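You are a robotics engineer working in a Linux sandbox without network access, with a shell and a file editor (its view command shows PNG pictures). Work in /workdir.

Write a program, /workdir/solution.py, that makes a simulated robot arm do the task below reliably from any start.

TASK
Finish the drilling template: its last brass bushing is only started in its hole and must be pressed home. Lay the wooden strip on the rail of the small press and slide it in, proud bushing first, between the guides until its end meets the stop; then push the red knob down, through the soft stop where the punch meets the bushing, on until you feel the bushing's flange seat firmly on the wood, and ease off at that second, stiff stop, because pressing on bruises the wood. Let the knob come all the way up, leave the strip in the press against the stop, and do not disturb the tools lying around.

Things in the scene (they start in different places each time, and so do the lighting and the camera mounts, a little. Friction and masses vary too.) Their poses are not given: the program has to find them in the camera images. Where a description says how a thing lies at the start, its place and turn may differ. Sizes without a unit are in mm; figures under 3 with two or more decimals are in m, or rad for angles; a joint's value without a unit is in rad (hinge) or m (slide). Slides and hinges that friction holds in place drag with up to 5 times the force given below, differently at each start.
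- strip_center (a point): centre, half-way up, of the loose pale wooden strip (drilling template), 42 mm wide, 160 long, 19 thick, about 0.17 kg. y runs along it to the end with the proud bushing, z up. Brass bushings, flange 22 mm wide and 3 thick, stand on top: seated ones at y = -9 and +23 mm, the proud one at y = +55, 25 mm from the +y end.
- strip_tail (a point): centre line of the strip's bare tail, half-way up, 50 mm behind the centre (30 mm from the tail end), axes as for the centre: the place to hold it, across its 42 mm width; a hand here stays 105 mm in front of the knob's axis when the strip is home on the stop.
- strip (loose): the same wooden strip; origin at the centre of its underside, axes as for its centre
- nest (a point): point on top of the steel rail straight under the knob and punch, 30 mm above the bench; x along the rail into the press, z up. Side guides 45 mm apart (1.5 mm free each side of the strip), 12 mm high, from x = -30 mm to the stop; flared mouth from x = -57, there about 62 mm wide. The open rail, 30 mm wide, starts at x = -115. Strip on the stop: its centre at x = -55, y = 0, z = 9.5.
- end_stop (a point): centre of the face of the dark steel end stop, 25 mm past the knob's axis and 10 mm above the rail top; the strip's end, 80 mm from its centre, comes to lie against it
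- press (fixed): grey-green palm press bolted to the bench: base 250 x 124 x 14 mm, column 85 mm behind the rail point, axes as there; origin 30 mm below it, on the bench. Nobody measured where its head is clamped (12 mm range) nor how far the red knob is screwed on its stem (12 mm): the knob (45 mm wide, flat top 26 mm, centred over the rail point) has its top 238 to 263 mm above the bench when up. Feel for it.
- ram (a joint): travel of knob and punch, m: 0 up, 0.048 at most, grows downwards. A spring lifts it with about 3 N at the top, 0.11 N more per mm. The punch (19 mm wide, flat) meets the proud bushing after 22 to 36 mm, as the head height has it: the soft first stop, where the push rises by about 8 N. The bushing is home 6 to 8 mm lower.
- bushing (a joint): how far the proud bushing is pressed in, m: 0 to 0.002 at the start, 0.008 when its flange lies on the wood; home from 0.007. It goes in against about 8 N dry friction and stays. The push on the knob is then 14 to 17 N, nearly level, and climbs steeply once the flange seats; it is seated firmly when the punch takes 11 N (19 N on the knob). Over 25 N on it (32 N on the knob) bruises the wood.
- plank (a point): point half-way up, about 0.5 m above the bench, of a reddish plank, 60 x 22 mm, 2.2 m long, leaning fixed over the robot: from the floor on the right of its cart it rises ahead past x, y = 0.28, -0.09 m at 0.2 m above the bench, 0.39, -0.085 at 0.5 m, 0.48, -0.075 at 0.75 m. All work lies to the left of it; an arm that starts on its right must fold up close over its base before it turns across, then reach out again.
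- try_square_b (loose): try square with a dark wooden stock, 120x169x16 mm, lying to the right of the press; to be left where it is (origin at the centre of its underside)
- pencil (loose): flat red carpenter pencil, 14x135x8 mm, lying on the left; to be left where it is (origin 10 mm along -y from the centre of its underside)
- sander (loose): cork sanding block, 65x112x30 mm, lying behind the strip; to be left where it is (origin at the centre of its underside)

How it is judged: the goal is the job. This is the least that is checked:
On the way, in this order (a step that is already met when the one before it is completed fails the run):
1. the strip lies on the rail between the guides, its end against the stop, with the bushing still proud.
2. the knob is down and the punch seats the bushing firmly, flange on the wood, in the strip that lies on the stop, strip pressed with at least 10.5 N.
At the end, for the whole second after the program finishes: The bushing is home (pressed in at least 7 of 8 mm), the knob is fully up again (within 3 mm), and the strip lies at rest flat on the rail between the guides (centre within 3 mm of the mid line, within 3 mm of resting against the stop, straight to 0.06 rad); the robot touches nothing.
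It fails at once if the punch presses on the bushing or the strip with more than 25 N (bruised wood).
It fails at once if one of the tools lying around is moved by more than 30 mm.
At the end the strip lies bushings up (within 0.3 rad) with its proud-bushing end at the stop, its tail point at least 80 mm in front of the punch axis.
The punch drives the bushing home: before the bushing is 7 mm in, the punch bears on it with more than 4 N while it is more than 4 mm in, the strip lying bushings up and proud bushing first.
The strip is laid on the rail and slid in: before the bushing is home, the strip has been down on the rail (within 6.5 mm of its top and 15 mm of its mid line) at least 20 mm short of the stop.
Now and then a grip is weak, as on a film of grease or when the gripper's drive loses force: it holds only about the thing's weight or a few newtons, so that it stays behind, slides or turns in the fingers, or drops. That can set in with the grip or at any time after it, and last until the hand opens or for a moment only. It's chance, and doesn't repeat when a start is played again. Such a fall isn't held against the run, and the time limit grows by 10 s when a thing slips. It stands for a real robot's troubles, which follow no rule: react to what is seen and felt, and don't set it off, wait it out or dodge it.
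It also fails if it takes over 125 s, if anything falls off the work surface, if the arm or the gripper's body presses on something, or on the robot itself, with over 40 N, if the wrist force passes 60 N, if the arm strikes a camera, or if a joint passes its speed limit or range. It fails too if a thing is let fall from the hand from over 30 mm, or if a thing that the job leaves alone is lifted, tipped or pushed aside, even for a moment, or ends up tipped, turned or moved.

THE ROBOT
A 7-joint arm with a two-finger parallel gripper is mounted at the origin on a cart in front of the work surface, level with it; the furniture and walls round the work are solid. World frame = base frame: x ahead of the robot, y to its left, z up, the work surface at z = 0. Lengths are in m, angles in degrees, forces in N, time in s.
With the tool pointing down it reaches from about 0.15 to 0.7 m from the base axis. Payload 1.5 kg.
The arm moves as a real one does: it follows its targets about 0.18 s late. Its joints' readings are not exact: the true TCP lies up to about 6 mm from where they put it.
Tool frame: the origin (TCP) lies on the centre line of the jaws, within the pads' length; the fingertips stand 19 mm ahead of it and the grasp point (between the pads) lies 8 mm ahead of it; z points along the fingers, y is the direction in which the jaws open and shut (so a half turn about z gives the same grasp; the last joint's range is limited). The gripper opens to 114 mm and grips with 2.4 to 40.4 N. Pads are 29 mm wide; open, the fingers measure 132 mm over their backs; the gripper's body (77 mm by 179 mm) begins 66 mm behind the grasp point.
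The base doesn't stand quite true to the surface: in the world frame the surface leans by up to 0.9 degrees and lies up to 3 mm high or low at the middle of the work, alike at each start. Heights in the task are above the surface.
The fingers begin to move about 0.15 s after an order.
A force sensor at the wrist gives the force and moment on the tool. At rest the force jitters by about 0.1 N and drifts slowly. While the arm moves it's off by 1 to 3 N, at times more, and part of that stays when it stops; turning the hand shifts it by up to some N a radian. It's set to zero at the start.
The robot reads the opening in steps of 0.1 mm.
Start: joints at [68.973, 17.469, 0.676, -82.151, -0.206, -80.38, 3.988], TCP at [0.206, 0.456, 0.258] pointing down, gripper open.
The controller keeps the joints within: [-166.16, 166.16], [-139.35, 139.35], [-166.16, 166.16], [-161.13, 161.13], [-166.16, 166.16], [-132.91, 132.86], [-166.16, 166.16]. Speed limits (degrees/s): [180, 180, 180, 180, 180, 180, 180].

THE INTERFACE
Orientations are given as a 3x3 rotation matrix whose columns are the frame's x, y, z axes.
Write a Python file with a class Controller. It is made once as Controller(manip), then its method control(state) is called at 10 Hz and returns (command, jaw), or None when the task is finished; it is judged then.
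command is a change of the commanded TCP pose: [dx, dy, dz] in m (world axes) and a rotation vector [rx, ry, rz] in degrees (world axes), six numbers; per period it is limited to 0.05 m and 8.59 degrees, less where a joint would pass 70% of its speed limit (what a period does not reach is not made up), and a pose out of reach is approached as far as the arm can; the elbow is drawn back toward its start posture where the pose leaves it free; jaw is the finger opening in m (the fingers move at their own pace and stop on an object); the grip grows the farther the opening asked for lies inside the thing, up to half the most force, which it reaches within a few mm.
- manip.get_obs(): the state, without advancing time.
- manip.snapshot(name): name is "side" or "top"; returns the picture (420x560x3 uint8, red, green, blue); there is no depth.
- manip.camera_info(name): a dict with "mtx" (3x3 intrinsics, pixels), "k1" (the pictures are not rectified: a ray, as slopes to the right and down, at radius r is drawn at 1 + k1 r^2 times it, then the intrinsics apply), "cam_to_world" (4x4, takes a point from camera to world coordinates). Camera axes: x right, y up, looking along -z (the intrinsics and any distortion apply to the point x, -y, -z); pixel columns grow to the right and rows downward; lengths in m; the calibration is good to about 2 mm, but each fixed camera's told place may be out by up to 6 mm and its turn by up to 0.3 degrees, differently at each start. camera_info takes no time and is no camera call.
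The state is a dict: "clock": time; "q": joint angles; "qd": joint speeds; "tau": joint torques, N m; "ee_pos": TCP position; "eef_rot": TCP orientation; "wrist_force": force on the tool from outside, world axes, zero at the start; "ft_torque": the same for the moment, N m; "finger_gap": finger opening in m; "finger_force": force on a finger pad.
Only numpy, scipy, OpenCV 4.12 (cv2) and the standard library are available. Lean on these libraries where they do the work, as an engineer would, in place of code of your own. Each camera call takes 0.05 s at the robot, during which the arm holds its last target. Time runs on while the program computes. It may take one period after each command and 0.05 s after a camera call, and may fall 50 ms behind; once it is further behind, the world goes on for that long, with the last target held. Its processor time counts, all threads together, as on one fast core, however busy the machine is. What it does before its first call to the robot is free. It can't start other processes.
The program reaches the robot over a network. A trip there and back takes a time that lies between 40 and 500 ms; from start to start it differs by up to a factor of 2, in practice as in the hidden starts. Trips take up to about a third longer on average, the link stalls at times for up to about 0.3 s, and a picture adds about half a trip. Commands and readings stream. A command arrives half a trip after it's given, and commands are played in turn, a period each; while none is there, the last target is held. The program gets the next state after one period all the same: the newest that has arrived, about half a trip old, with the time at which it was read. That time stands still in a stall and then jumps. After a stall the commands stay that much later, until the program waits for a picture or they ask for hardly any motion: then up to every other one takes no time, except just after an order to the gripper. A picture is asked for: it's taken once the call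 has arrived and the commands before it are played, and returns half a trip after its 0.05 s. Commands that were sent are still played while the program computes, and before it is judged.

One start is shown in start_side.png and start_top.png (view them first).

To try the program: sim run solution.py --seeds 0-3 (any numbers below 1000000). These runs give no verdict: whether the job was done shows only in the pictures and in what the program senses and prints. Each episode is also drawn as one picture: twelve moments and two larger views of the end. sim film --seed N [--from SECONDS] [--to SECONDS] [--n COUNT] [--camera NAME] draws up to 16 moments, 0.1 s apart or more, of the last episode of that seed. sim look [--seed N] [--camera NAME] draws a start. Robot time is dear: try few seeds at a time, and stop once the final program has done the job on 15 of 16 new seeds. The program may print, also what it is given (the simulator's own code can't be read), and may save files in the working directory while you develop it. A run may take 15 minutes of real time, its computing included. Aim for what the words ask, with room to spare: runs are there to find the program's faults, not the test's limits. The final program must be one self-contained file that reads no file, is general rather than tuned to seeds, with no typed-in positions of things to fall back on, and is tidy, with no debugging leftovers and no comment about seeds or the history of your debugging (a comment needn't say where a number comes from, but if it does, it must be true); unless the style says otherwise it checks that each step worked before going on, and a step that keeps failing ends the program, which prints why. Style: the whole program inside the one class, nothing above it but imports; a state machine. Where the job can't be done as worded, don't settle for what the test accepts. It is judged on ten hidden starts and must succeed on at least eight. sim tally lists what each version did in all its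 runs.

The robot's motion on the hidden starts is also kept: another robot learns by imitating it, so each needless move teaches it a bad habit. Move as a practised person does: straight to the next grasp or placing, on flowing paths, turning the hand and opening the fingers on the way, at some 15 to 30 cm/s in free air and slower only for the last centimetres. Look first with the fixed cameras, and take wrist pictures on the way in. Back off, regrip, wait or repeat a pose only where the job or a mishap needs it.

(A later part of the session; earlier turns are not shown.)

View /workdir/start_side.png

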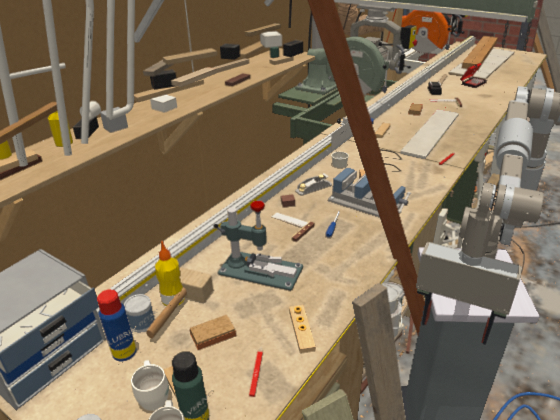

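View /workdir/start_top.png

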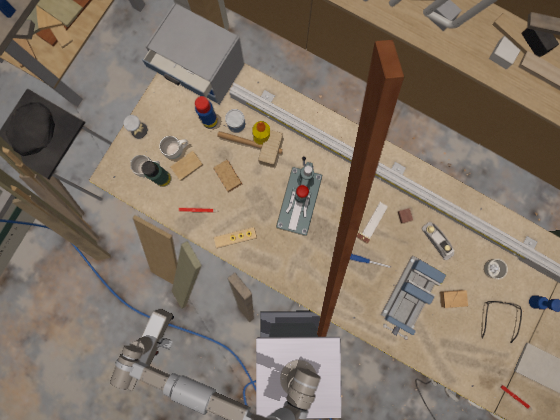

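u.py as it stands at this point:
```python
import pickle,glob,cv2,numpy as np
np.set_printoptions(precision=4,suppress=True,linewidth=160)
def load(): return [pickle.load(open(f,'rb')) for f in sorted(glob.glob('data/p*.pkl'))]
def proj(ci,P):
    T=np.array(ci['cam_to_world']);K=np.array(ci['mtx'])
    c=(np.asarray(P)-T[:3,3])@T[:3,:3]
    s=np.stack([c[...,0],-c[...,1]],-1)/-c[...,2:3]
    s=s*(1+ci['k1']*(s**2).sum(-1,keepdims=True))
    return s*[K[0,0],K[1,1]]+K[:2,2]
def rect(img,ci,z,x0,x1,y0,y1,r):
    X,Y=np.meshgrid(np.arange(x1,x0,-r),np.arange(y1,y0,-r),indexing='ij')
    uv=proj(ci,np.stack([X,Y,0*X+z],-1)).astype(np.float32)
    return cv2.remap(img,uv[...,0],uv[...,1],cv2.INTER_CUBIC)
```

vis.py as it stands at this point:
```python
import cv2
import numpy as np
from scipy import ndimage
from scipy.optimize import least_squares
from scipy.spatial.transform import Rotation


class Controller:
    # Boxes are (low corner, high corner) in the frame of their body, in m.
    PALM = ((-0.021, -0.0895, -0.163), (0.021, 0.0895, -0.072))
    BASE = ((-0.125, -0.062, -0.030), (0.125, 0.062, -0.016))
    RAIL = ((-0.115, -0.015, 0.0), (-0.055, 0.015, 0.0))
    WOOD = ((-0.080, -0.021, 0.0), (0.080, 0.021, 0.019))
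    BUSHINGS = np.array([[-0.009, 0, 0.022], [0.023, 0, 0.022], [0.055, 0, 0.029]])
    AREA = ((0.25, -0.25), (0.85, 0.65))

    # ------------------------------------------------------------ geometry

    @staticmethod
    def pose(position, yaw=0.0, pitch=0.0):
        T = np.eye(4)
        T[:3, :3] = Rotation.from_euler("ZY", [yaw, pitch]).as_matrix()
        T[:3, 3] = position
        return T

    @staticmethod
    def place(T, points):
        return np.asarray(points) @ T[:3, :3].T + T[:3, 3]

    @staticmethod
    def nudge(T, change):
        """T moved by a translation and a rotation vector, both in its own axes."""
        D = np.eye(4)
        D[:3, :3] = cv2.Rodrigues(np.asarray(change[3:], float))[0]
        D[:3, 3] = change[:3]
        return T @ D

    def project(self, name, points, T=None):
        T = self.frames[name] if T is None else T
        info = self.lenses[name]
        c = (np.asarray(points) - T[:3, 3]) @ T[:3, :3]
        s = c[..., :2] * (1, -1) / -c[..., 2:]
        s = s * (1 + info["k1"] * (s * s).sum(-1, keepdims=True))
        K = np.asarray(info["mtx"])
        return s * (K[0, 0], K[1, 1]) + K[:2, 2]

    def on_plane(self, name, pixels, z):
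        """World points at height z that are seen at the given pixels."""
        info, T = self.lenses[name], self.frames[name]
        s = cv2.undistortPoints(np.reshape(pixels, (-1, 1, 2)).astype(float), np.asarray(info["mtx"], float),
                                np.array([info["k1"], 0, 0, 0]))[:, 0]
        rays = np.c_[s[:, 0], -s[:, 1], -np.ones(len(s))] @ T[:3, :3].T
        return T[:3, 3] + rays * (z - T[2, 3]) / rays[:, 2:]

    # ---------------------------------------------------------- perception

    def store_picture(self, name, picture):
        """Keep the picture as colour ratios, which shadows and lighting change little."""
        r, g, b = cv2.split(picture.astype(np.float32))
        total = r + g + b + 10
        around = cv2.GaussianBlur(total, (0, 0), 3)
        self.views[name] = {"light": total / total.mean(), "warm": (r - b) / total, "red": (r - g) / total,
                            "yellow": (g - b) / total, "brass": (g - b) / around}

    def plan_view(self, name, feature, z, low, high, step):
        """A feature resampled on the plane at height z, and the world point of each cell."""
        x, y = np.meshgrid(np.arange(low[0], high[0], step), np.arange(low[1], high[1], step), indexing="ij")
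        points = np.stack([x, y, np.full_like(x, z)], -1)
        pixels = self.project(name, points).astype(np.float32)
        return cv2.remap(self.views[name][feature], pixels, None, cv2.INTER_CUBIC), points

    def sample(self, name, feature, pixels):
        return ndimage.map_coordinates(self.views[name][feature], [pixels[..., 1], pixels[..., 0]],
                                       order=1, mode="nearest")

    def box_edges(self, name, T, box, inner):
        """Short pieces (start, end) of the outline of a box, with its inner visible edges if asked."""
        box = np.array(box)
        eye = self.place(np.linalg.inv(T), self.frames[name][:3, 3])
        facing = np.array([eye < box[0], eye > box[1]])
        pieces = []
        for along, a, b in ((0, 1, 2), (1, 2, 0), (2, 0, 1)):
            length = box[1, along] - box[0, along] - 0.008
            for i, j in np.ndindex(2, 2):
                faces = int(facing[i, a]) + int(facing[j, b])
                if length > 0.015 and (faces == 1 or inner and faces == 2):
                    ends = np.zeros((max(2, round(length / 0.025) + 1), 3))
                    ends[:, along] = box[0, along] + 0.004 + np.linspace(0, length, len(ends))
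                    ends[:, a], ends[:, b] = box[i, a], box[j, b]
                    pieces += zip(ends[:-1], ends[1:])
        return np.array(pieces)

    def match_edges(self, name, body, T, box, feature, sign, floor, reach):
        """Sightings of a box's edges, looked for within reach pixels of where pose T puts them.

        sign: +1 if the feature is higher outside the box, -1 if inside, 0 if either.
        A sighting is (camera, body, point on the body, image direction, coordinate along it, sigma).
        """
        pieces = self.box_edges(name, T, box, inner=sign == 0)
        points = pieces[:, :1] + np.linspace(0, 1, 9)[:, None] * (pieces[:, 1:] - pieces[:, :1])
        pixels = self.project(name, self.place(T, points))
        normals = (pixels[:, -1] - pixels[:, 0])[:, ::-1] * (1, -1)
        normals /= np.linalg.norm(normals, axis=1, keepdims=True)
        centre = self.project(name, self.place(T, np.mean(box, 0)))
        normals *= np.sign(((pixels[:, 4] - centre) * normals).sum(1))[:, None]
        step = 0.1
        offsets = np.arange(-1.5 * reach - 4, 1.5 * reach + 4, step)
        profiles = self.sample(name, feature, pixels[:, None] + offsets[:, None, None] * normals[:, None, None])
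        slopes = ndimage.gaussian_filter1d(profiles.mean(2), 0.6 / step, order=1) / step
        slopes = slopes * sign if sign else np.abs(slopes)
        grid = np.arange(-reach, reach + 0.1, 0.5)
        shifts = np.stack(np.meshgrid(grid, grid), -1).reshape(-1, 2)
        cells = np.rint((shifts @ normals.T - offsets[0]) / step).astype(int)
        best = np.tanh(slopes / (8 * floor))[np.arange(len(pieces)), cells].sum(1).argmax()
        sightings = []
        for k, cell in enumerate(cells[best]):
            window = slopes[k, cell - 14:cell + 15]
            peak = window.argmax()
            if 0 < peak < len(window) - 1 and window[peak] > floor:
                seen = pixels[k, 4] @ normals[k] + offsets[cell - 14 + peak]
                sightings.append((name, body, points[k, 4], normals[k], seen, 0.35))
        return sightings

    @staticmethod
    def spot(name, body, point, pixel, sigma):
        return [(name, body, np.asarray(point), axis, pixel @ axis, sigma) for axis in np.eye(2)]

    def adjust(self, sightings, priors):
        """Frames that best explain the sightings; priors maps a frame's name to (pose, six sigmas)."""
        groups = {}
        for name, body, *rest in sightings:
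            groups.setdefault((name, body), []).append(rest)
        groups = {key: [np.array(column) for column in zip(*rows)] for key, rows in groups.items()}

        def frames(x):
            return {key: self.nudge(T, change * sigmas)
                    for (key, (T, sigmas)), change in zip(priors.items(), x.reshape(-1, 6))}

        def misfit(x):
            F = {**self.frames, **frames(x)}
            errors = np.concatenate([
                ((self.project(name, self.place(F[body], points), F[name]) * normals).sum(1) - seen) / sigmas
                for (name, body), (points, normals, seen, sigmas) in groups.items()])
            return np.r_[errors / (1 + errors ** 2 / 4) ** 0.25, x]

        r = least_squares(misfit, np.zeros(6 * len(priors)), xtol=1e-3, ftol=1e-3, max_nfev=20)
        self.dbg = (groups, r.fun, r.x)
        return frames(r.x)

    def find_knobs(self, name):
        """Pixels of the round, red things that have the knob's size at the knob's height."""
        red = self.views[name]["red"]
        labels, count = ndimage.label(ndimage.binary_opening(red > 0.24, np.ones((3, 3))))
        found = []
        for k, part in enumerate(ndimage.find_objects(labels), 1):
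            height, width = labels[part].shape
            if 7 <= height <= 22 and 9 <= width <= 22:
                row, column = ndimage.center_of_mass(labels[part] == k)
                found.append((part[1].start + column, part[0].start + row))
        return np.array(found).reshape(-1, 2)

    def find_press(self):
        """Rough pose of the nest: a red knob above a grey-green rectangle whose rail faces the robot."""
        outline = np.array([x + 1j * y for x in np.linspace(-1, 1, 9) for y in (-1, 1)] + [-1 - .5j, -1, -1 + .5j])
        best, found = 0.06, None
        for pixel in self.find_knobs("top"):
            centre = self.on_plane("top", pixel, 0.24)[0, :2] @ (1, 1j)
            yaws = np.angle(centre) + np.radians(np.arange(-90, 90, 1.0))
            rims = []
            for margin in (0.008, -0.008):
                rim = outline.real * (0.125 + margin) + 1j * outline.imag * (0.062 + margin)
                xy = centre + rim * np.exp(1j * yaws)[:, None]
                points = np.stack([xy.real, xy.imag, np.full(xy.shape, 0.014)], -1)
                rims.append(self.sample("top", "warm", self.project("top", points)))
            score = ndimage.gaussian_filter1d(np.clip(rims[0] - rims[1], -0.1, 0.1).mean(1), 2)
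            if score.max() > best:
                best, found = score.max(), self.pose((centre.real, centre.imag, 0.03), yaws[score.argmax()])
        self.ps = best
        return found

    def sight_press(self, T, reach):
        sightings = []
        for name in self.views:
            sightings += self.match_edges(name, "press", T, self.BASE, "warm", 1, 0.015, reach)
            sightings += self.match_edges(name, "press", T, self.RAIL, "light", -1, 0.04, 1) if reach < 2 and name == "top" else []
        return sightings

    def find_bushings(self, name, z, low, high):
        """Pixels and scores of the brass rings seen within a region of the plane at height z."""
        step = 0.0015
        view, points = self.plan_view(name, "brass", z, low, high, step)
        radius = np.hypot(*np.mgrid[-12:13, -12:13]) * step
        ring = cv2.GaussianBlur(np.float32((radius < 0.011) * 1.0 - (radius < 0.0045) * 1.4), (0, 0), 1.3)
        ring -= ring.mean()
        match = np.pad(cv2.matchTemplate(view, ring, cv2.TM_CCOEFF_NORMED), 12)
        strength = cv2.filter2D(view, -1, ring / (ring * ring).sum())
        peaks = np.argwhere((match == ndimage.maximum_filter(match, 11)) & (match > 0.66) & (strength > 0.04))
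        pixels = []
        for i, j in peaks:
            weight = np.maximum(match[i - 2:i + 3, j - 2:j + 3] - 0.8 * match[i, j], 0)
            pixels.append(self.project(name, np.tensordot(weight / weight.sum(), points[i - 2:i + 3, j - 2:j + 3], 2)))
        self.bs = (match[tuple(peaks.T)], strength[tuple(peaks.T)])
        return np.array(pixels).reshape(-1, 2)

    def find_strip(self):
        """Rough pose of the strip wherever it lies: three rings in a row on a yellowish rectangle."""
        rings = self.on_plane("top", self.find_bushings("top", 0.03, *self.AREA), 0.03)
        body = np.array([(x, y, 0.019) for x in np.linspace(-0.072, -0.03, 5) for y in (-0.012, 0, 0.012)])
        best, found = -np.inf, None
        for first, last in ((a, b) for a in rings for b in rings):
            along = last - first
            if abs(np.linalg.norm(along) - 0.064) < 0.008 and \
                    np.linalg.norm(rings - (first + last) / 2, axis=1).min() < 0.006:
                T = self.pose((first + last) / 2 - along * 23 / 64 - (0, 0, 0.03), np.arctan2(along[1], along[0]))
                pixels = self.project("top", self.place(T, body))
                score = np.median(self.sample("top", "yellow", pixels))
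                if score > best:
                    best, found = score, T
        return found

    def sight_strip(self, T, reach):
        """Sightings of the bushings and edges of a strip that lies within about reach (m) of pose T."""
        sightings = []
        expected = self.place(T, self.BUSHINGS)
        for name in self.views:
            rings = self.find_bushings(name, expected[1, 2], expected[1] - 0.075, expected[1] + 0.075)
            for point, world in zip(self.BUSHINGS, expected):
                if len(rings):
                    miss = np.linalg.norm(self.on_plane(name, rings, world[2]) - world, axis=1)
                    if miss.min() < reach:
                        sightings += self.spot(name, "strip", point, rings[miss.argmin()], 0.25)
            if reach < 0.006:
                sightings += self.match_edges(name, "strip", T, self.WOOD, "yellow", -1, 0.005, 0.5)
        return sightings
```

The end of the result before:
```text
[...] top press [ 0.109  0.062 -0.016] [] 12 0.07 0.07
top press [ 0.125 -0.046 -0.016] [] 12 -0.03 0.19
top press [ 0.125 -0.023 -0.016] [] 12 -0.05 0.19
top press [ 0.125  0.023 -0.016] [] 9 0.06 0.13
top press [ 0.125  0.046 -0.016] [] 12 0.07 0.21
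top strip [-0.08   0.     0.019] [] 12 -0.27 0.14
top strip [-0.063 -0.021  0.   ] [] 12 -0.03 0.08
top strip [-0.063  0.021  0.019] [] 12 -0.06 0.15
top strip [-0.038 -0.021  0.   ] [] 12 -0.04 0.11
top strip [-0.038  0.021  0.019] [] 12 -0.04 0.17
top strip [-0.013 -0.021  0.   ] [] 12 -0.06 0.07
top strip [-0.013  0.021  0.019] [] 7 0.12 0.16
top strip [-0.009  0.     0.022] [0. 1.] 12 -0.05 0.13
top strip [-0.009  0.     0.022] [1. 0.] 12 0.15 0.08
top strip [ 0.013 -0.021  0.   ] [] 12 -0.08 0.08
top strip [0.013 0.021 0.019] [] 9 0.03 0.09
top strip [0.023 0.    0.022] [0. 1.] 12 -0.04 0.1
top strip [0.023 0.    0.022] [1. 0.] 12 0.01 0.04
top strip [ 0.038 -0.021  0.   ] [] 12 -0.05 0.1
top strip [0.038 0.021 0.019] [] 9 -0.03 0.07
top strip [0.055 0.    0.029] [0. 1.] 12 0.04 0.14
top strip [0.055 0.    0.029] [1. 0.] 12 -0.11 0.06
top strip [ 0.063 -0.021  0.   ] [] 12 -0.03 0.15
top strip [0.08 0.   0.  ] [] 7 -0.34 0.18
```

```bash
cd /workdir; cat > z2.py <<'E'
from u import *
import vis,time,collections
from scipy.optimize import least_squares
from scipy.sparse import lil_matrix
D=load();E=[]
for d in D:
    c=vis.Controller();c.views={};c.lenses={n:d[n+'_i'] for n in ('top','side')};c.frames={n:np.array(c.lenses[n]['cam_to_world']) for n in c.lenses}
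    for n in c.lenses:c.store_picture(n,d[n])
    H=np.eye(4);H[:3,:3]=d['st']['eef_rot'];H[:3,3]=d['st']['ee_pos']
    S=[]
    for n,r in (('top',6),('side',9)):S+=c.match_edges(n,'hand',H,c.PALM,'light',0,0.04,r)
    pri={n:(c.frames[n],np.r_[[.004]*3,[.003]*3]) for n in c.lenses};pri['hand']=(H,np.r_[[.001]*3,[.005]*3])
    c.frames.update(c.adjust(S,pri))
    P=c.find_press();T=c.find_strip()
    pri['press']=(P,np.r_[.02,.02,.01,.01,.01,.1])
    c.frames.update(c.adjust(S+c.sight_press(P,8),pri))
    T[2,3]=c.frames['press'][2,3]-.03;pri['strip']=(T,np.r_[.02,.02,.01,.01,.01,.1])
    c.frames.update(c.adjust(S+c.sight_press(P,8)+c.sight_strip(T,.016),pri))
    A=S+c.sight_press(c.frames['press'],1)+c.sight_strip(c.frames['strip'],.005)
    c.frames.update(c.adjust(A,pri));g=c.dbg[0]
    kn={n:c.find_knobs(n) for n in c.lenses};K=c.place(c.frames['press'],[0,0,.215])
    E.append((c,g,pri,H,{n:kn[n][np.linalg.norm(kn[n]-c.project(n,K),axis=1).argmin()] for n in kn}))
def f(x,show=False):
    s=x[:20];out=[]
    for (c,g,pri,H,kn),y in zip(E,x[20:].reshape(len(E),-1)):
        F={n:c.nudge(pri[n][0],y[6*i:6*i+6]*pri[n][1]) for i,n in enumerate(('top','side'))}
        F['hand']=c.nudge(H,np.r_[s[:3]*.001,s[3:6]*.01])
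        B=c.nudge(np.eye(4),np.r_[.6,.15,s[6]*.001,s[7:9]*.01,0])
        for n,z,q in (('press',.03,y[12:15]),('strip',0,y[15:18])):
            T=c.frames[n];F[n]=B@c.pose((T[0,3]-.6+q[0]*.001,T[1,3]-.15+q[1]*.001,z),np.arctan2(T[1,0],T[0,0])+q[2]*.01)
        for (n,b),(p,nn,se,sg) in g.items():
            p=p.copy();bias=0
            if b=='hand':
                p[:,0]+=np.sign(p[:,0])*(abs(p[:,0])>.0209)*s[9]*.001;p[:,1]+=np.sign(p[:,1])*(abs(p[:,1])>.089)*s[10]*.001;p[:,2]+=(p[:,2]>-.0721)*s[11]*.001
            if b=='press':bias=s[12+(n=='side')]*(p[:,2]<-.01)
            if b=='strip':bias=s[14+(n=='side')]*(sg>.3);p[:,2]+=(p[:,2]>.025)*s[16]*.001
            e=((c.project(n,c.place(F[b],p),F[n])*nn).sum(1)-se+bias)/sg;out.append(e/(1+e*e/4)**.25)
        for n in kn:out.append((c.project(n,c.place(F['press'],[s[17]*.001,s[18]*.001,.21+y[18]*.001]),F[n])-kn[n])/.25)
        out.append(y[:12])
        if show:print(y.round(1))
    return np.concatenate(out+[s*.01])
r=least_squares(f,np.zeros(20+19*len(E)),max_nfev=12);f(r.x,True)
for k,v in (('hand',r.x[:6]),('bench z,rx,ry',r.x[6:9]),('palm',r.x[9:12]),('bias',r.x[12:16]),('proud',r.x[16]),('knob',r.x[17:19])):print(k,v)
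E
time python3 z2.py
```

```text
[ 0.3 -0.9 -0.7 -0.2 -0.2  1.1 -0.7  0.4  0.4  1.2 -0.6 -0.4 -1.8  2.6  0.3 -1.6 -0.5 -0.2 -3.9]
[ 0.9  0.6  0.4  0.1 -1.2 -0.5  0.2  0.1  0.3 -0.9  0.3 -0.2 -3.8  2.5  0.4 -3.5  0.4 -0.   8.6]
[ 0.3 -0.8 -0.6 -0.5 -0.4  0.3  1.1  1.  -0.4  0.6 -1.   0.5 -2.7  1.4  0.2 -2.7 -1.6 -0.1 -2. ]
[-0.3  0.  -0.9  0.   0.6 -0.7  0.1  0.3 -0.5 -1.8  0.5  0.9 -2.4  0.7  0.  -2.5 -1.4  0.2  3.1]
[ 0.3  0.4  0.6  0.9 -0.3  1.1 -0.4 -0.1  1.4  0.6 -1.  -0.7 -1.7  3.7  0.3 -1.7  0.6  0.   9.3]
[ 0.3 -0.4  0.9  0.6  0.   0.8 -0.4 -0.5  0.5  0.2 -0.4 -0.2 -1.9  3.   0.5 -2.  -0.1 -0.1  5.7]
[-0.  -0.  -0.1 -0.1  0.2 -0.7  0.2  0.4 -0.5 -0.3  0.5  1.3 -3.   2.7  0.4 -2.6  0.1 -0.   9.7]
[-0.1  0.1 -0.3 -0.1 -0.2 -0.1 -0.3 -1.3  0.8 -1.1  0.2 -0.  -3.2  3.1  0.3 -3.2 -0.1 -0.1 -2. ]
[ 0.4  2.8 -3.  -1.2 -0.3 -0.9  0.3  0.1  2.2  0.7  1.5 -1.4 -6.7  4.9  0.2 -6.8  2.3 -0.  -2.1]
[ 0.8 -1.2  0.4 -0.5  0.1  1.4  0.8  1.1  0.4  0.8 -0.2 -1.  -2.8  3.4  0.6 -1.9  0.8 -0.1  9.9]
[ 0.2  0.2  0.7 -0.1 -0.8  0.6 -0.5  0.2 -0.3  0.9 -0.7 -0.2 -3.1  2.8  0.3 -2.8 -0.7 -0.  11.4]
[-0.2  0.6  0.1  1.3 -0.1 -0.2  0.8 -1.2 -0.3  0.1 -1.6 -0.5 -2.   3.3  0.3 -1.9  0.4  0.1 -6.8]
hand [-0.9002  1.6592 -4.1104 -0.0688  0.5503 -0.3804]
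bench z,rx,ry [-2.1686 -1.1036  0.717 ]
palm [ 0.3341  0.0857 -3.5963]
bias [-0.3203 -0.9284 -0.0081 -0.2157]
proud -0.17685479625966408
knob [-1.5675 -1.7051]

real	0m16.294s
user	0m24.114s
sys	0m0.277s
```

```bash
cd /workdir; python3 - <<'E'
s=open('vis.py').read()
a=s.index("        for along, a, b in ((0, 1, 2)");b=s.index("        return np.array(pieces)")
s=s[:a]+'''        for along, a, b in ((0, 1, 2), (1, 2, 0), (2, 0, 1)):
            for i, j in np.ndindex(2, 2):
                faces = int(facing[i, a]) + int(facing[j, b])
                if box[1, along] - box[0, along] > 0.025 and (faces == 1 or inner and faces == 2):
                    ends = np.zeros((2, 3))
                    ends[:, along] = box[:, along] + (0.004, -0.004)
                    ends[:, a], ends[:, b] = box[i, a], box[j, b]
                    length = np.linalg.norm(np.diff(self.project(name, self.place(T, ends)), axis=0))
                    ends = np.linspace(*ends, round(length / 6) + 1)
                    pieces += zip(ends[:-1], ends[1:])
'''+s[b:]
s=s.replace("PALM = ((-0.021, -0.0895, -0.163), (0.021, 0.0895, -0.072))","PALM = ((-0.0213, -0.0895, -0.166), (0.0213, 0.0895, -0.0785))")
s=s.replace("""        best = np.tanh(slopes / (8 * floor))[np.arange(len(pieces)), cells].sum(1).argmax()
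""","""        sc = np.tanh(slopes / (8 * floor))[np.arange(len(pieces)), cells].sum(1)
        best = sc.argmax()
        if body=='hand': self.margin = getattr(self,'margin',[])+[(name,shifts[best], round(sc[best],1), round(sc[np.linalg.norm(shifts-shifts[best],axis=1)>2].max(),1))]
""")
open('vis.py','w').write(s)
s=open('z2.py').read()
s=s.replace("    E.append(","    print(c.margin);E.append(").replace("-.0721","-.0786").replace(".0209",".0212")
open('z2.py','w').write(s)
E
python3 z2.py
```

```text
[('top', array([-0.5, -2. ]), np.float32(15.5), np.float32(14.3)), ('side', array([-0.5,  1. ]), np.float32(37.8), np.float32(31.3))]
[('top', array([-2.,  1.]), np.float32(16.5), np.float32(15.2)), ('side', array([-0.5, -2.5]), np.float32(29.9), np.float32(26.7))]
[('top', array([-0.5, -2. ]), np.float32(19.4), np.float32(17.7)), ('side', array([-4.5,  2. ]), np.float32(29.3), np.float32(24.0))]
[('top', array([2., 0.]), np.float32(16.4), np.float32(15.6)), ('side', array([ 0. , -2.5]), np.float32(29.1), np.float32(22.3))]
[('top', array([-0.5,  1. ]), np.float32(18.8), np.float32(17.6)), ('side', array([-2. , -1.5]), np.float32(37.5), np.float32(31.2))]
[('top', array([ 0. , -0.5]), np.float32(19.0), np.float32(17.1)), ('side', array([-0.5, -2. ]), np.float32(38.8), np.float32(34.0))]
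[('top', array([1.5, 0. ]), np.float32(18.2), np.float32(17.4)), ('side', array([0., 0.]), np.float32(36.7), np.float32(31.3))]
[('top', array([0.5, 0. ]), np.float32(18.4), np.float32(16.9)), ('side', array([ 0. , -5.5]), np.float32(35.9), np.float32(31.6))]
[('top', array([ 1. , -0.5]), np.float32(18.0), np.float32(17.2)), ('side', array([-0.5, -1.5]), np.float32(36.5), np.float32(31.1))]
[('top', array([-0.5, -3. ]), np.float32(17.7), np.float32(15.9)), ('side', array([-2.5,  1.5]), np.float32(38.4), np.float32(33.9))]
[('top', array([-0.5, -0.5]), np.float32(14.9), np.float32(13.4)), ('side', array([-0.5,  0.5]), np.float32(26.1), np.float32(21.0))]
[('top', array([1. , 2.5]), np.float32(17.1), np.float32(15.8)), ('side', array([-4.5, -4. ]), np.float32(25.9), np.float32(19.8))]
[ 0.5 -0.8 -0.4 -0.2 -0.2  0.8 -0.6  0.1  0.7  1.5 -0.3 -0.4  0.8  2.6  0.5  0.7 -0.2 -0.3 -3.3]
[ 1.2  0.7 -0.1  0.2 -1.2 -0.7  0.1  0.2  0.3 -1.1  0.4 -0.3 -1.1  1.2  0.4 -0.4 -0.1  0.2  8.4]
[ 0.3 -0.6 -0.9 -0.5 -0.6  0.2  1.   0.8 -0.1  0.8 -0.9  0.5 -0.1  1.8  0.4  0.  -0.4 -0.1 -1.7]
[-0.3 -0.1 -0.7  0.2  0.4 -0.5 -0.  -0.  -0.4 -1.5  0.4  1.  -0.1  1.4  0.4  0.1 -0.3  0.4  3. ]
[ 0.4  0.4  0.8  1.1 -0.3  1.4 -0.7 -0.2  1.8  0.7 -1.  -0.5  0.5  3.7  0.5  0.5  1.   0.1  9.6]
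[ 0.4 -0.5  0.2  0.7  0.   0.9 -0.7 -0.4  0.6 -0.  -0.5 -0.1  0.1  2.7  0.6  0.2  0.4 -0.1  5.7]
[ 0.2  0.  -0.7 -0.   0.4 -0.7  0.3  0.5 -0.6 -0.6  0.7  1.5 -0.2  1.4  0.2  0.4 -0.2  0.1  9.5]
[ 0.1 -0.1 -0.1  0.3 -0.1  0.1 -0.7 -1.2  1.  -1.2  0.2  0.1 -0.7  2.7  0.5 -0.6  0.2 -0.1 -1.9]
[-0.1  0.5 -0.3 -0.7 -0.4 -0.4  0.   0.5  0.1 -1.   0.1 -0.3 -0.7  0.9  0.5 -0.3 -0.8  0.1 -4.3]
[ 1.  -1.1 -0.  -0.4  0.2  1.8  0.6  1.2  0.8  0.6 -0.2 -0.8 -0.3  3.6  0.9  0.   1.4 -0.1 10.2]
[ 0.2  0.3  0.5 -0.2 -1.   0.3 -0.8  0.  -0.2  1.1 -0.9 -0.4 -0.7  1.3  0.1  0.1 -1.   0.  11.9]
[-0.1  0.8 -0.1  1.3 -0.2  0.1  0.7 -1.8  0.2  0.5 -1.4  0.2  0.8  3.9  0.6  0.6  1.4  0.3 -6.6]
hand [-0.954   1.7914 -0.3142  0.0538  0.8713 -0.6598]
bench z,rx,ry [-3.2117 -1.209   0.8292]
palm [ 0.0487  0.3821 -0.2135]
bias [-0.3099 -0.8558 -0.0119 -0.2379]
proud -0.183860436851723
knob [-1.7031 -1.9409]
```

```bash
cd /workdir; python3 - <<'E'
s=open('vis.py').read()
a=s.index("    def box_edges");b=s.index("    @staticmethod\n    def spot")
s=s[:a]+'''    def outline(self, name, T, box):
        """The outline that a camera sees of a box at pose T, as pieces (start, end) some six pixels long."""
        box = np.array(box)
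        eye = self.place(np.linalg.inv(T), self.frames[name][:3, 3])
        facing = np.array([eye < box[0], eye > box[1]])
        pieces = []
        for along, a, b in ((0, 1, 2), (1, 2, 0), (2, 0, 1)):
            for i, j in np.ndindex(2, 2):
                if box[1, along] - box[0, along] > 0.025 and facing[i, a] != facing[j, b]:
                    ends = np.zeros((2, 3))
                    ends[:, along] = box[:, along] + (0.004, -0.004)
                    ends[:, a], ends[:, b] = box[i, a], box[j, b]
                    length = np.linalg.norm(np.diff(self.project(name, self.place(T, ends)), axis=0))
                    ends = np.linspace(*ends, round(length / 6) + 1)
                    pieces += zip(ends[:-1], ends[1:])
        return np.array(pieces)

    def match_edges(self, name, body, T, boxes, feature, floor, reach, inset=0.0):
        """Sightings of the outlines of boxes, looked for within reach pixels of where pose T puts them.

        boxes holds (box, +1 if the feature is higher outside it, else -1); floor is the least slope per
        pixel that counts as an edge; inset is how many pixels inside the outline the edge shows.
        A sighting is (camera, body, point on the body, image direction, coordinate along it, sigma).
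        """
        step = 0.1
        offsets = np.arange(-1.5 * reach - 4, 1.5 * reach + 4, step)
        parts = []
        for box, sign in boxes:
            pieces = self.outline(name, T, box)
            points = np.linspace(pieces[:, 0], pieces[:, 1], 9, axis=1)
            pixels = self.project(name, self.place(T, points))
            normals = (pixels[:, -1] - pixels[:, 0])[:, ::-1] * (1, -1)
            outward = pixels[:, 4] - self.project(name, self.place(T, np.mean(box, 0)))
            normals *= (np.sign((outward * normals).sum(1)) / np.linalg.norm(normals, axis=1))[:, None]
            across = (offsets - inset)[:, None, None] * normals[:, None, None]
            profiles = self.sample(name, feature, pixels[:, None] + across).mean(2)
            slopes = sign * ndimage.gaussian_filter1d(profiles, 0.6 / step, order=1) / step
            parts.append((points[:, 4], pixels[:, 4], normals, np.maximum(slopes, 0)))
        points, pixels, normals, slopes = map(np.concatenate, zip(*parts))
        grid = np.arange(-reach, reach + 0.1, 0.5)
        shifts = np.stack(np.meshgrid(grid, grid), -1).reshape(-1, 2)
        cells = np.rint((shifts @ normals.T - offsets[0]) / step).astype(int)
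        sc = np.tanh(slopes / (8 * floor))[np.arange(len(points)), cells].sum(1)
        best = sc.argmax()
        if body=='hand': self.margin = getattr(self,'margin',[])+[(name,shifts[best], round(sc[best],1), round(sc[np.linalg.norm(shifts-shifts[best],axis=1)>2].max(),1))]
        sightings = []
        for k, cell in enumerate(cells[best]):
            window = slopes[k, cell - 14:cell + 15]
            peak = window.argmax()
            if 0 < peak < len(window) - 1 and window[peak] > floor:
                seen = pixels[k] @ normals[k] + offsets[cell - 14 + peak]
                sightings.append((name, body, points[k], normals[k], seen, 0.35))
        return sightings

'''+s[b:]
a=s.index("    def sight_press");b=s.index("    def find_bushings")
s=s[:a]+'''    def sight_hand(self, T):
        """Sightings of the gripper's body: a bright back on dark sides."""
        back = (self.PALM[0], (*self.PALM[1][:2], self.PALM[0][2]))
        return [s for name, reach in (("top", 6), ("side", 9))
                for s in self.match_edges(name, "hand", T, [(self.PALM, 1), (back, -1)], "light", 0.04, reach)]

    def sight_press(self, T, reach):
        return [s for name, inset in (("top", 0.3), ("side", 0.85))
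                for s in self.match_edges(name, "press", T, [(self.BASE, 1)], "warm", 0.015, reach, inset)]

'''+s[b:]
s=s.replace('''T, self.WOOD, "yellow", -1, 0.005, 0.5)''','''T, [(self.WOOD, -1)], "yellow", 0.005, 0.5)''')
open('vis.py','w').write(s)
s=open('z2.py').read()
s=s.replace("    for n,r in (('top',6),('side',9)):S+=c.match_edges(n,'hand',H,c.PALM,'light',0,0.04,r)","    S=c.sight_hand(H)")
open('z2.py','w').write(s)
E
python3 z2.py
cat > probe2.py <<'E'
import numpy as np, pickle
from scipy.spatial.transform import Rotation as Ro
class Controller:
    def __init__(s,m): s.m=m; s.g=None; s.log=[]; s.jaw=0.0
    def control(s,st):
        s.st=st
        if s.g is None:
            s.p=st['ee_pos'].copy(); s.R=st['eef_rot'].copy(); s.g=s.run()
        r=next(s.g,None)
        if r is None:
            pickle.dump(s.log,open('/workdir/probe2.pkl','wb')); return None
        p,R=r; d=np.r_[p-s.p,Ro.from_matrix(R@s.R.T).as_rotvec(degrees=True)]
        s.p,s.R=np.array(p),R; s.log.append((st,s.p,s.R)); return d,s.jaw
    def move(s,p,yaw,T):
        R=Ro.from_euler('zx',[-yaw,180],degrees=True).as_matrix()
        p0,R0=s.p,s.R; w=Ro.from_matrix(R@R0.T).as_rotvec()
        for t in np.linspace(0,1,int(T*10)+1)[1:]:
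            u=t*t*(3-2*t); yield p0+u*(np.array(p)-p0),Ro.from_rotvec(u*w).as_matrix()@R0
    def run(s):
        yield from s.move([.5,.42,.16],-40,2.5)
        for i,(x,y,yaw) in enumerate(((.58,.43,-80),(.68,.25,-60),(.50,.26,-30),(.43,.05,-30))):
            yield from s.move([x,y,.10],yaw,1.5)
            yield from s.move([x,y,.026],yaw,1.0)
            for _ in range(8): yield s.p,s.R
            f0=s.st['wrist_force'].copy()
            print('free',s.st['ee_pos']-s.p,f0,s.st['ft_torque'])
            while s.st['wrist_force'][2]-f0[2]<3 and s.p[2]>0.004: yield s.p-[0,0,.0003],s.R
            for _ in range(8): yield s.p,s.R
            print('touch',s.st['ee_pos'],s.p,s.st['wrist_force']-f0,s.st['q'])
            yield from s.move([x,y,.10],yaw,1.0)
E
sim run probe2.py --seeds 0
```

```text
[('top', array([-0.5, -2. ]), np.float32(15.1), np.float32(12.6)), ('side', array([-0.5,  1. ]), np.float32(35.2), np.float32(29.9))]
[('top', array([-2.,  1.]), np.float32(16.3), np.float32(14.5)), ('side', array([-0.5, -2.5]), np.float32(28.7), np.float32(25.8))]
[('top', array([-0.5, -2. ]), np.float32(19.2), np.float32(16.7)), ('side', array([-4.,  2.]), np.float32(26.3), np.float32(21.3))]
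[('top', array([2., 0.]), np.float32(16.1), np.float32(13.8)), ('side', array([ 0. , -2.5]), np.float32(27.8), np.float32(21.9))]
[('top', array([-0.5,  1. ]), np.float32(18.5), np.float32(16.2)), ('side', array([-2. , -1.5]), np.float32(36.2), np.float32(30.4))]
[('top', array([ 0. , -0.5]), np.float32(18.8), np.float32(15.8)), ('side', array([-1. , -2.5]), np.float32(38.1), np.float32(32.0))]
[('top', array([1.5, 0. ]), np.float32(18.1), np.float32(15.6)), ('side', array([0., 0.]), np.float32(34.7), np.float32(30.4))]
[('top', array([0.5, 0. ]), np.float32(18.2), np.float32(15.1)), ('side', array([ 0. , -5.5]), np.float32(35.0), np.float32(30.8))]
[('top', array([ 0.5, -0.5]), np.float32(17.7), np.float32(15.0)), ('side', array([-0.5, -1.5]), np.float32(35.7), np.float32(30.6))]
[('top', array([-0.5, -3. ]), np.float32(17.3), np.float32(15.3)), ('side', array([-2.5,  1.5]), np.float32(37.2), np.float32(32.2))]
[('top', array([-0.5, -0.5]), np.float32(14.7), np.float32(12.3)), ('side', array([0. , 0.5]), np.float32(25.3), np.float32(19.3))]
[('top', array([1. , 2.5]), np.float32(16.9), np.float32(15.0)), ('side', array([-4.5, -4. ]), np.float32(21.0), np.float32(17.3))]
[ 0.5 -0.8 -0.7 -0.3 -0.1  0.7 -0.3  0.5  0.3  0.9 -0.1 -0.6  1.5 -0.9  0.1  1.2 -1.4 -0.2 -3.1]
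[ 0.9  0.5  0.1  0.4 -1.4 -0.7 -0.3 -0.   0.6 -0.7  0.1 -0.1  0.8 -1.7 -0.   0.8 -2.1  0.1  9.9]
[ 0.3 -0.6 -1.  -0.5 -0.5  0.2  0.8  0.7 -0.   0.8 -1.   0.9  1.2 -1.1  0.2  1.1 -1.4 -0.1 -0.4]
[-0.3 -0.1 -0.3  0.2  0.4 -0.5 -0.2 -0.2 -0.2 -1.3  0.3  1.1  1.  -1.3  0.2  1.  -1.3  0.3  4.8]
[ 0.4  0.3  0.5  1.1 -0.3  1.  -0.3 -0.   1.4  0.4 -0.8 -0.8  1.6  0.5  0.3  1.5 -0.4  0.1 10.2]
[ 0.3 -0.4  0.5  0.7 -0.1  0.8 -0.7 -0.6  0.6  0.2 -0.6 -0.1  1.4 -0.2  0.2  1.2 -1.  -0.   6.9]
[ 0.   0.  -0.7 -0.   0.2 -0.8  0.1  0.4 -0.6 -0.6  0.5  1.6  0.9 -1.   0.2  0.6 -1.3  0.1 10.6]
[ 0.  -0.1 -0.3  0.3 -0.   0.1 -0.8 -1.1  0.8 -1.4  0.2  0.2  1.2 -0.6  0.   0.8 -1.1  0.  -1. ]
[-0.1  0.6  0.1 -0.7 -0.4 -0.2  0.   0.2  0.3 -0.5  0.2 -0.2  0.4 -1.1  0.2  0.6 -1.8  0.1 -3.2]
[ 0.8 -1.1  0.1 -0.3  0.1  1.9  0.4  1.   0.9  0.9 -0.2 -0.6  1.7 -0.2  0.5  1.5 -0.9 -0.  11.5]
[ 0.3  0.3  0.3 -0.2 -0.9  0.1 -0.5  0.4 -0.6  0.5 -0.7 -0.7  0.3 -1.6 -0.1  0.6 -1.6 -0.  12.3]
[-0.1  0.9 -0.2  1.2 -0.1  0.1  1.  -1.4 -0.1  0.1 -1.1  0.1  1.7 -0.1  0.2  1.5 -0.5  0.4 -6. ]
hand [-0.6458  2.0076 -0.4414 -0.0473  0.8748 -0.8094]
bench z,rx,ry [-3.7139 -0.654   0.4297]
palm [ 0.0195  0.2411 -0.2668]
bias [-0.0016 -0.175  -0.0153 -0.2387]
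proud -0.0299099395000524
knob [-1.6961 -0.3787]
seed 0: ran (44.28 s)
  peaks (forces smoothed over 0.04 s; joint_speed as a share of its limit): {'wrist_N': 11.64, 'joint_speed': 0.25}
  printed:
    free [0.00382306 0.00016605 0.00043463] [ 0.14534427 -1.79952498  0.18341056] [-0.08094955  0.00172636 -0.01080876]
    touch [0.58410441 0.43047254 0.01387652] [0.58   0.43   0.0092] [-2.56068696 -1.59526272  8.7877724 ] [ 36.46887882  57.54620788   6.56172215 -51.18298168  -6.07480226
     -71.96417363 122.15650671]
    free [0.0041407  0.00044514 0.00225497] [ 0.17731401 -1.5660279   0.23340094] [-0.06590535 -0.00985725 -0.0078214 ]
    touch [0.6840721  0.25043642 0.01447936] [0.68   0.25   0.0098] [-2.31378285 -0.76998103  7.52893668] [ 20.04452237  57.73028586   7.16083537 -50.69517461  -6.83531988
     -72.13326846  86.24127509]
    free [0.00421405 0.00013083 0.00228336] [ 0.66611715 -0.93205339  0.0078251 ] [-0.04707793 -0.02159081 -0.01460301]
    touch [0.5042221  0.26053527 0.01585326] [0.5    0.26   0.0113] [-1.95227997 -0.98512437 10.22064691] [ 30.10839205  38.37030209   1.29821294 -89.67654904  -1.69556331
     -52.01718883  62.368774  ]
    free [0.00417643 0.00043079 0.00227183] [ 0.66665455 -0.86802409  0.11531252] [-0.045284   -0.02578106 -0.01651544]
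    touch [0.43409494 0.05039553 0.01781105] [0.43  0.05  0.014] [-2.8718843   0.22869482 11.49662497] [  14.24579154   26.2964157    -3.74161242 -112.36536559    1.77596442
      -41.34161402   39.77156673]
seed 0 drawn, picture: /workdir/pics/film_13_0.png
1 run
```

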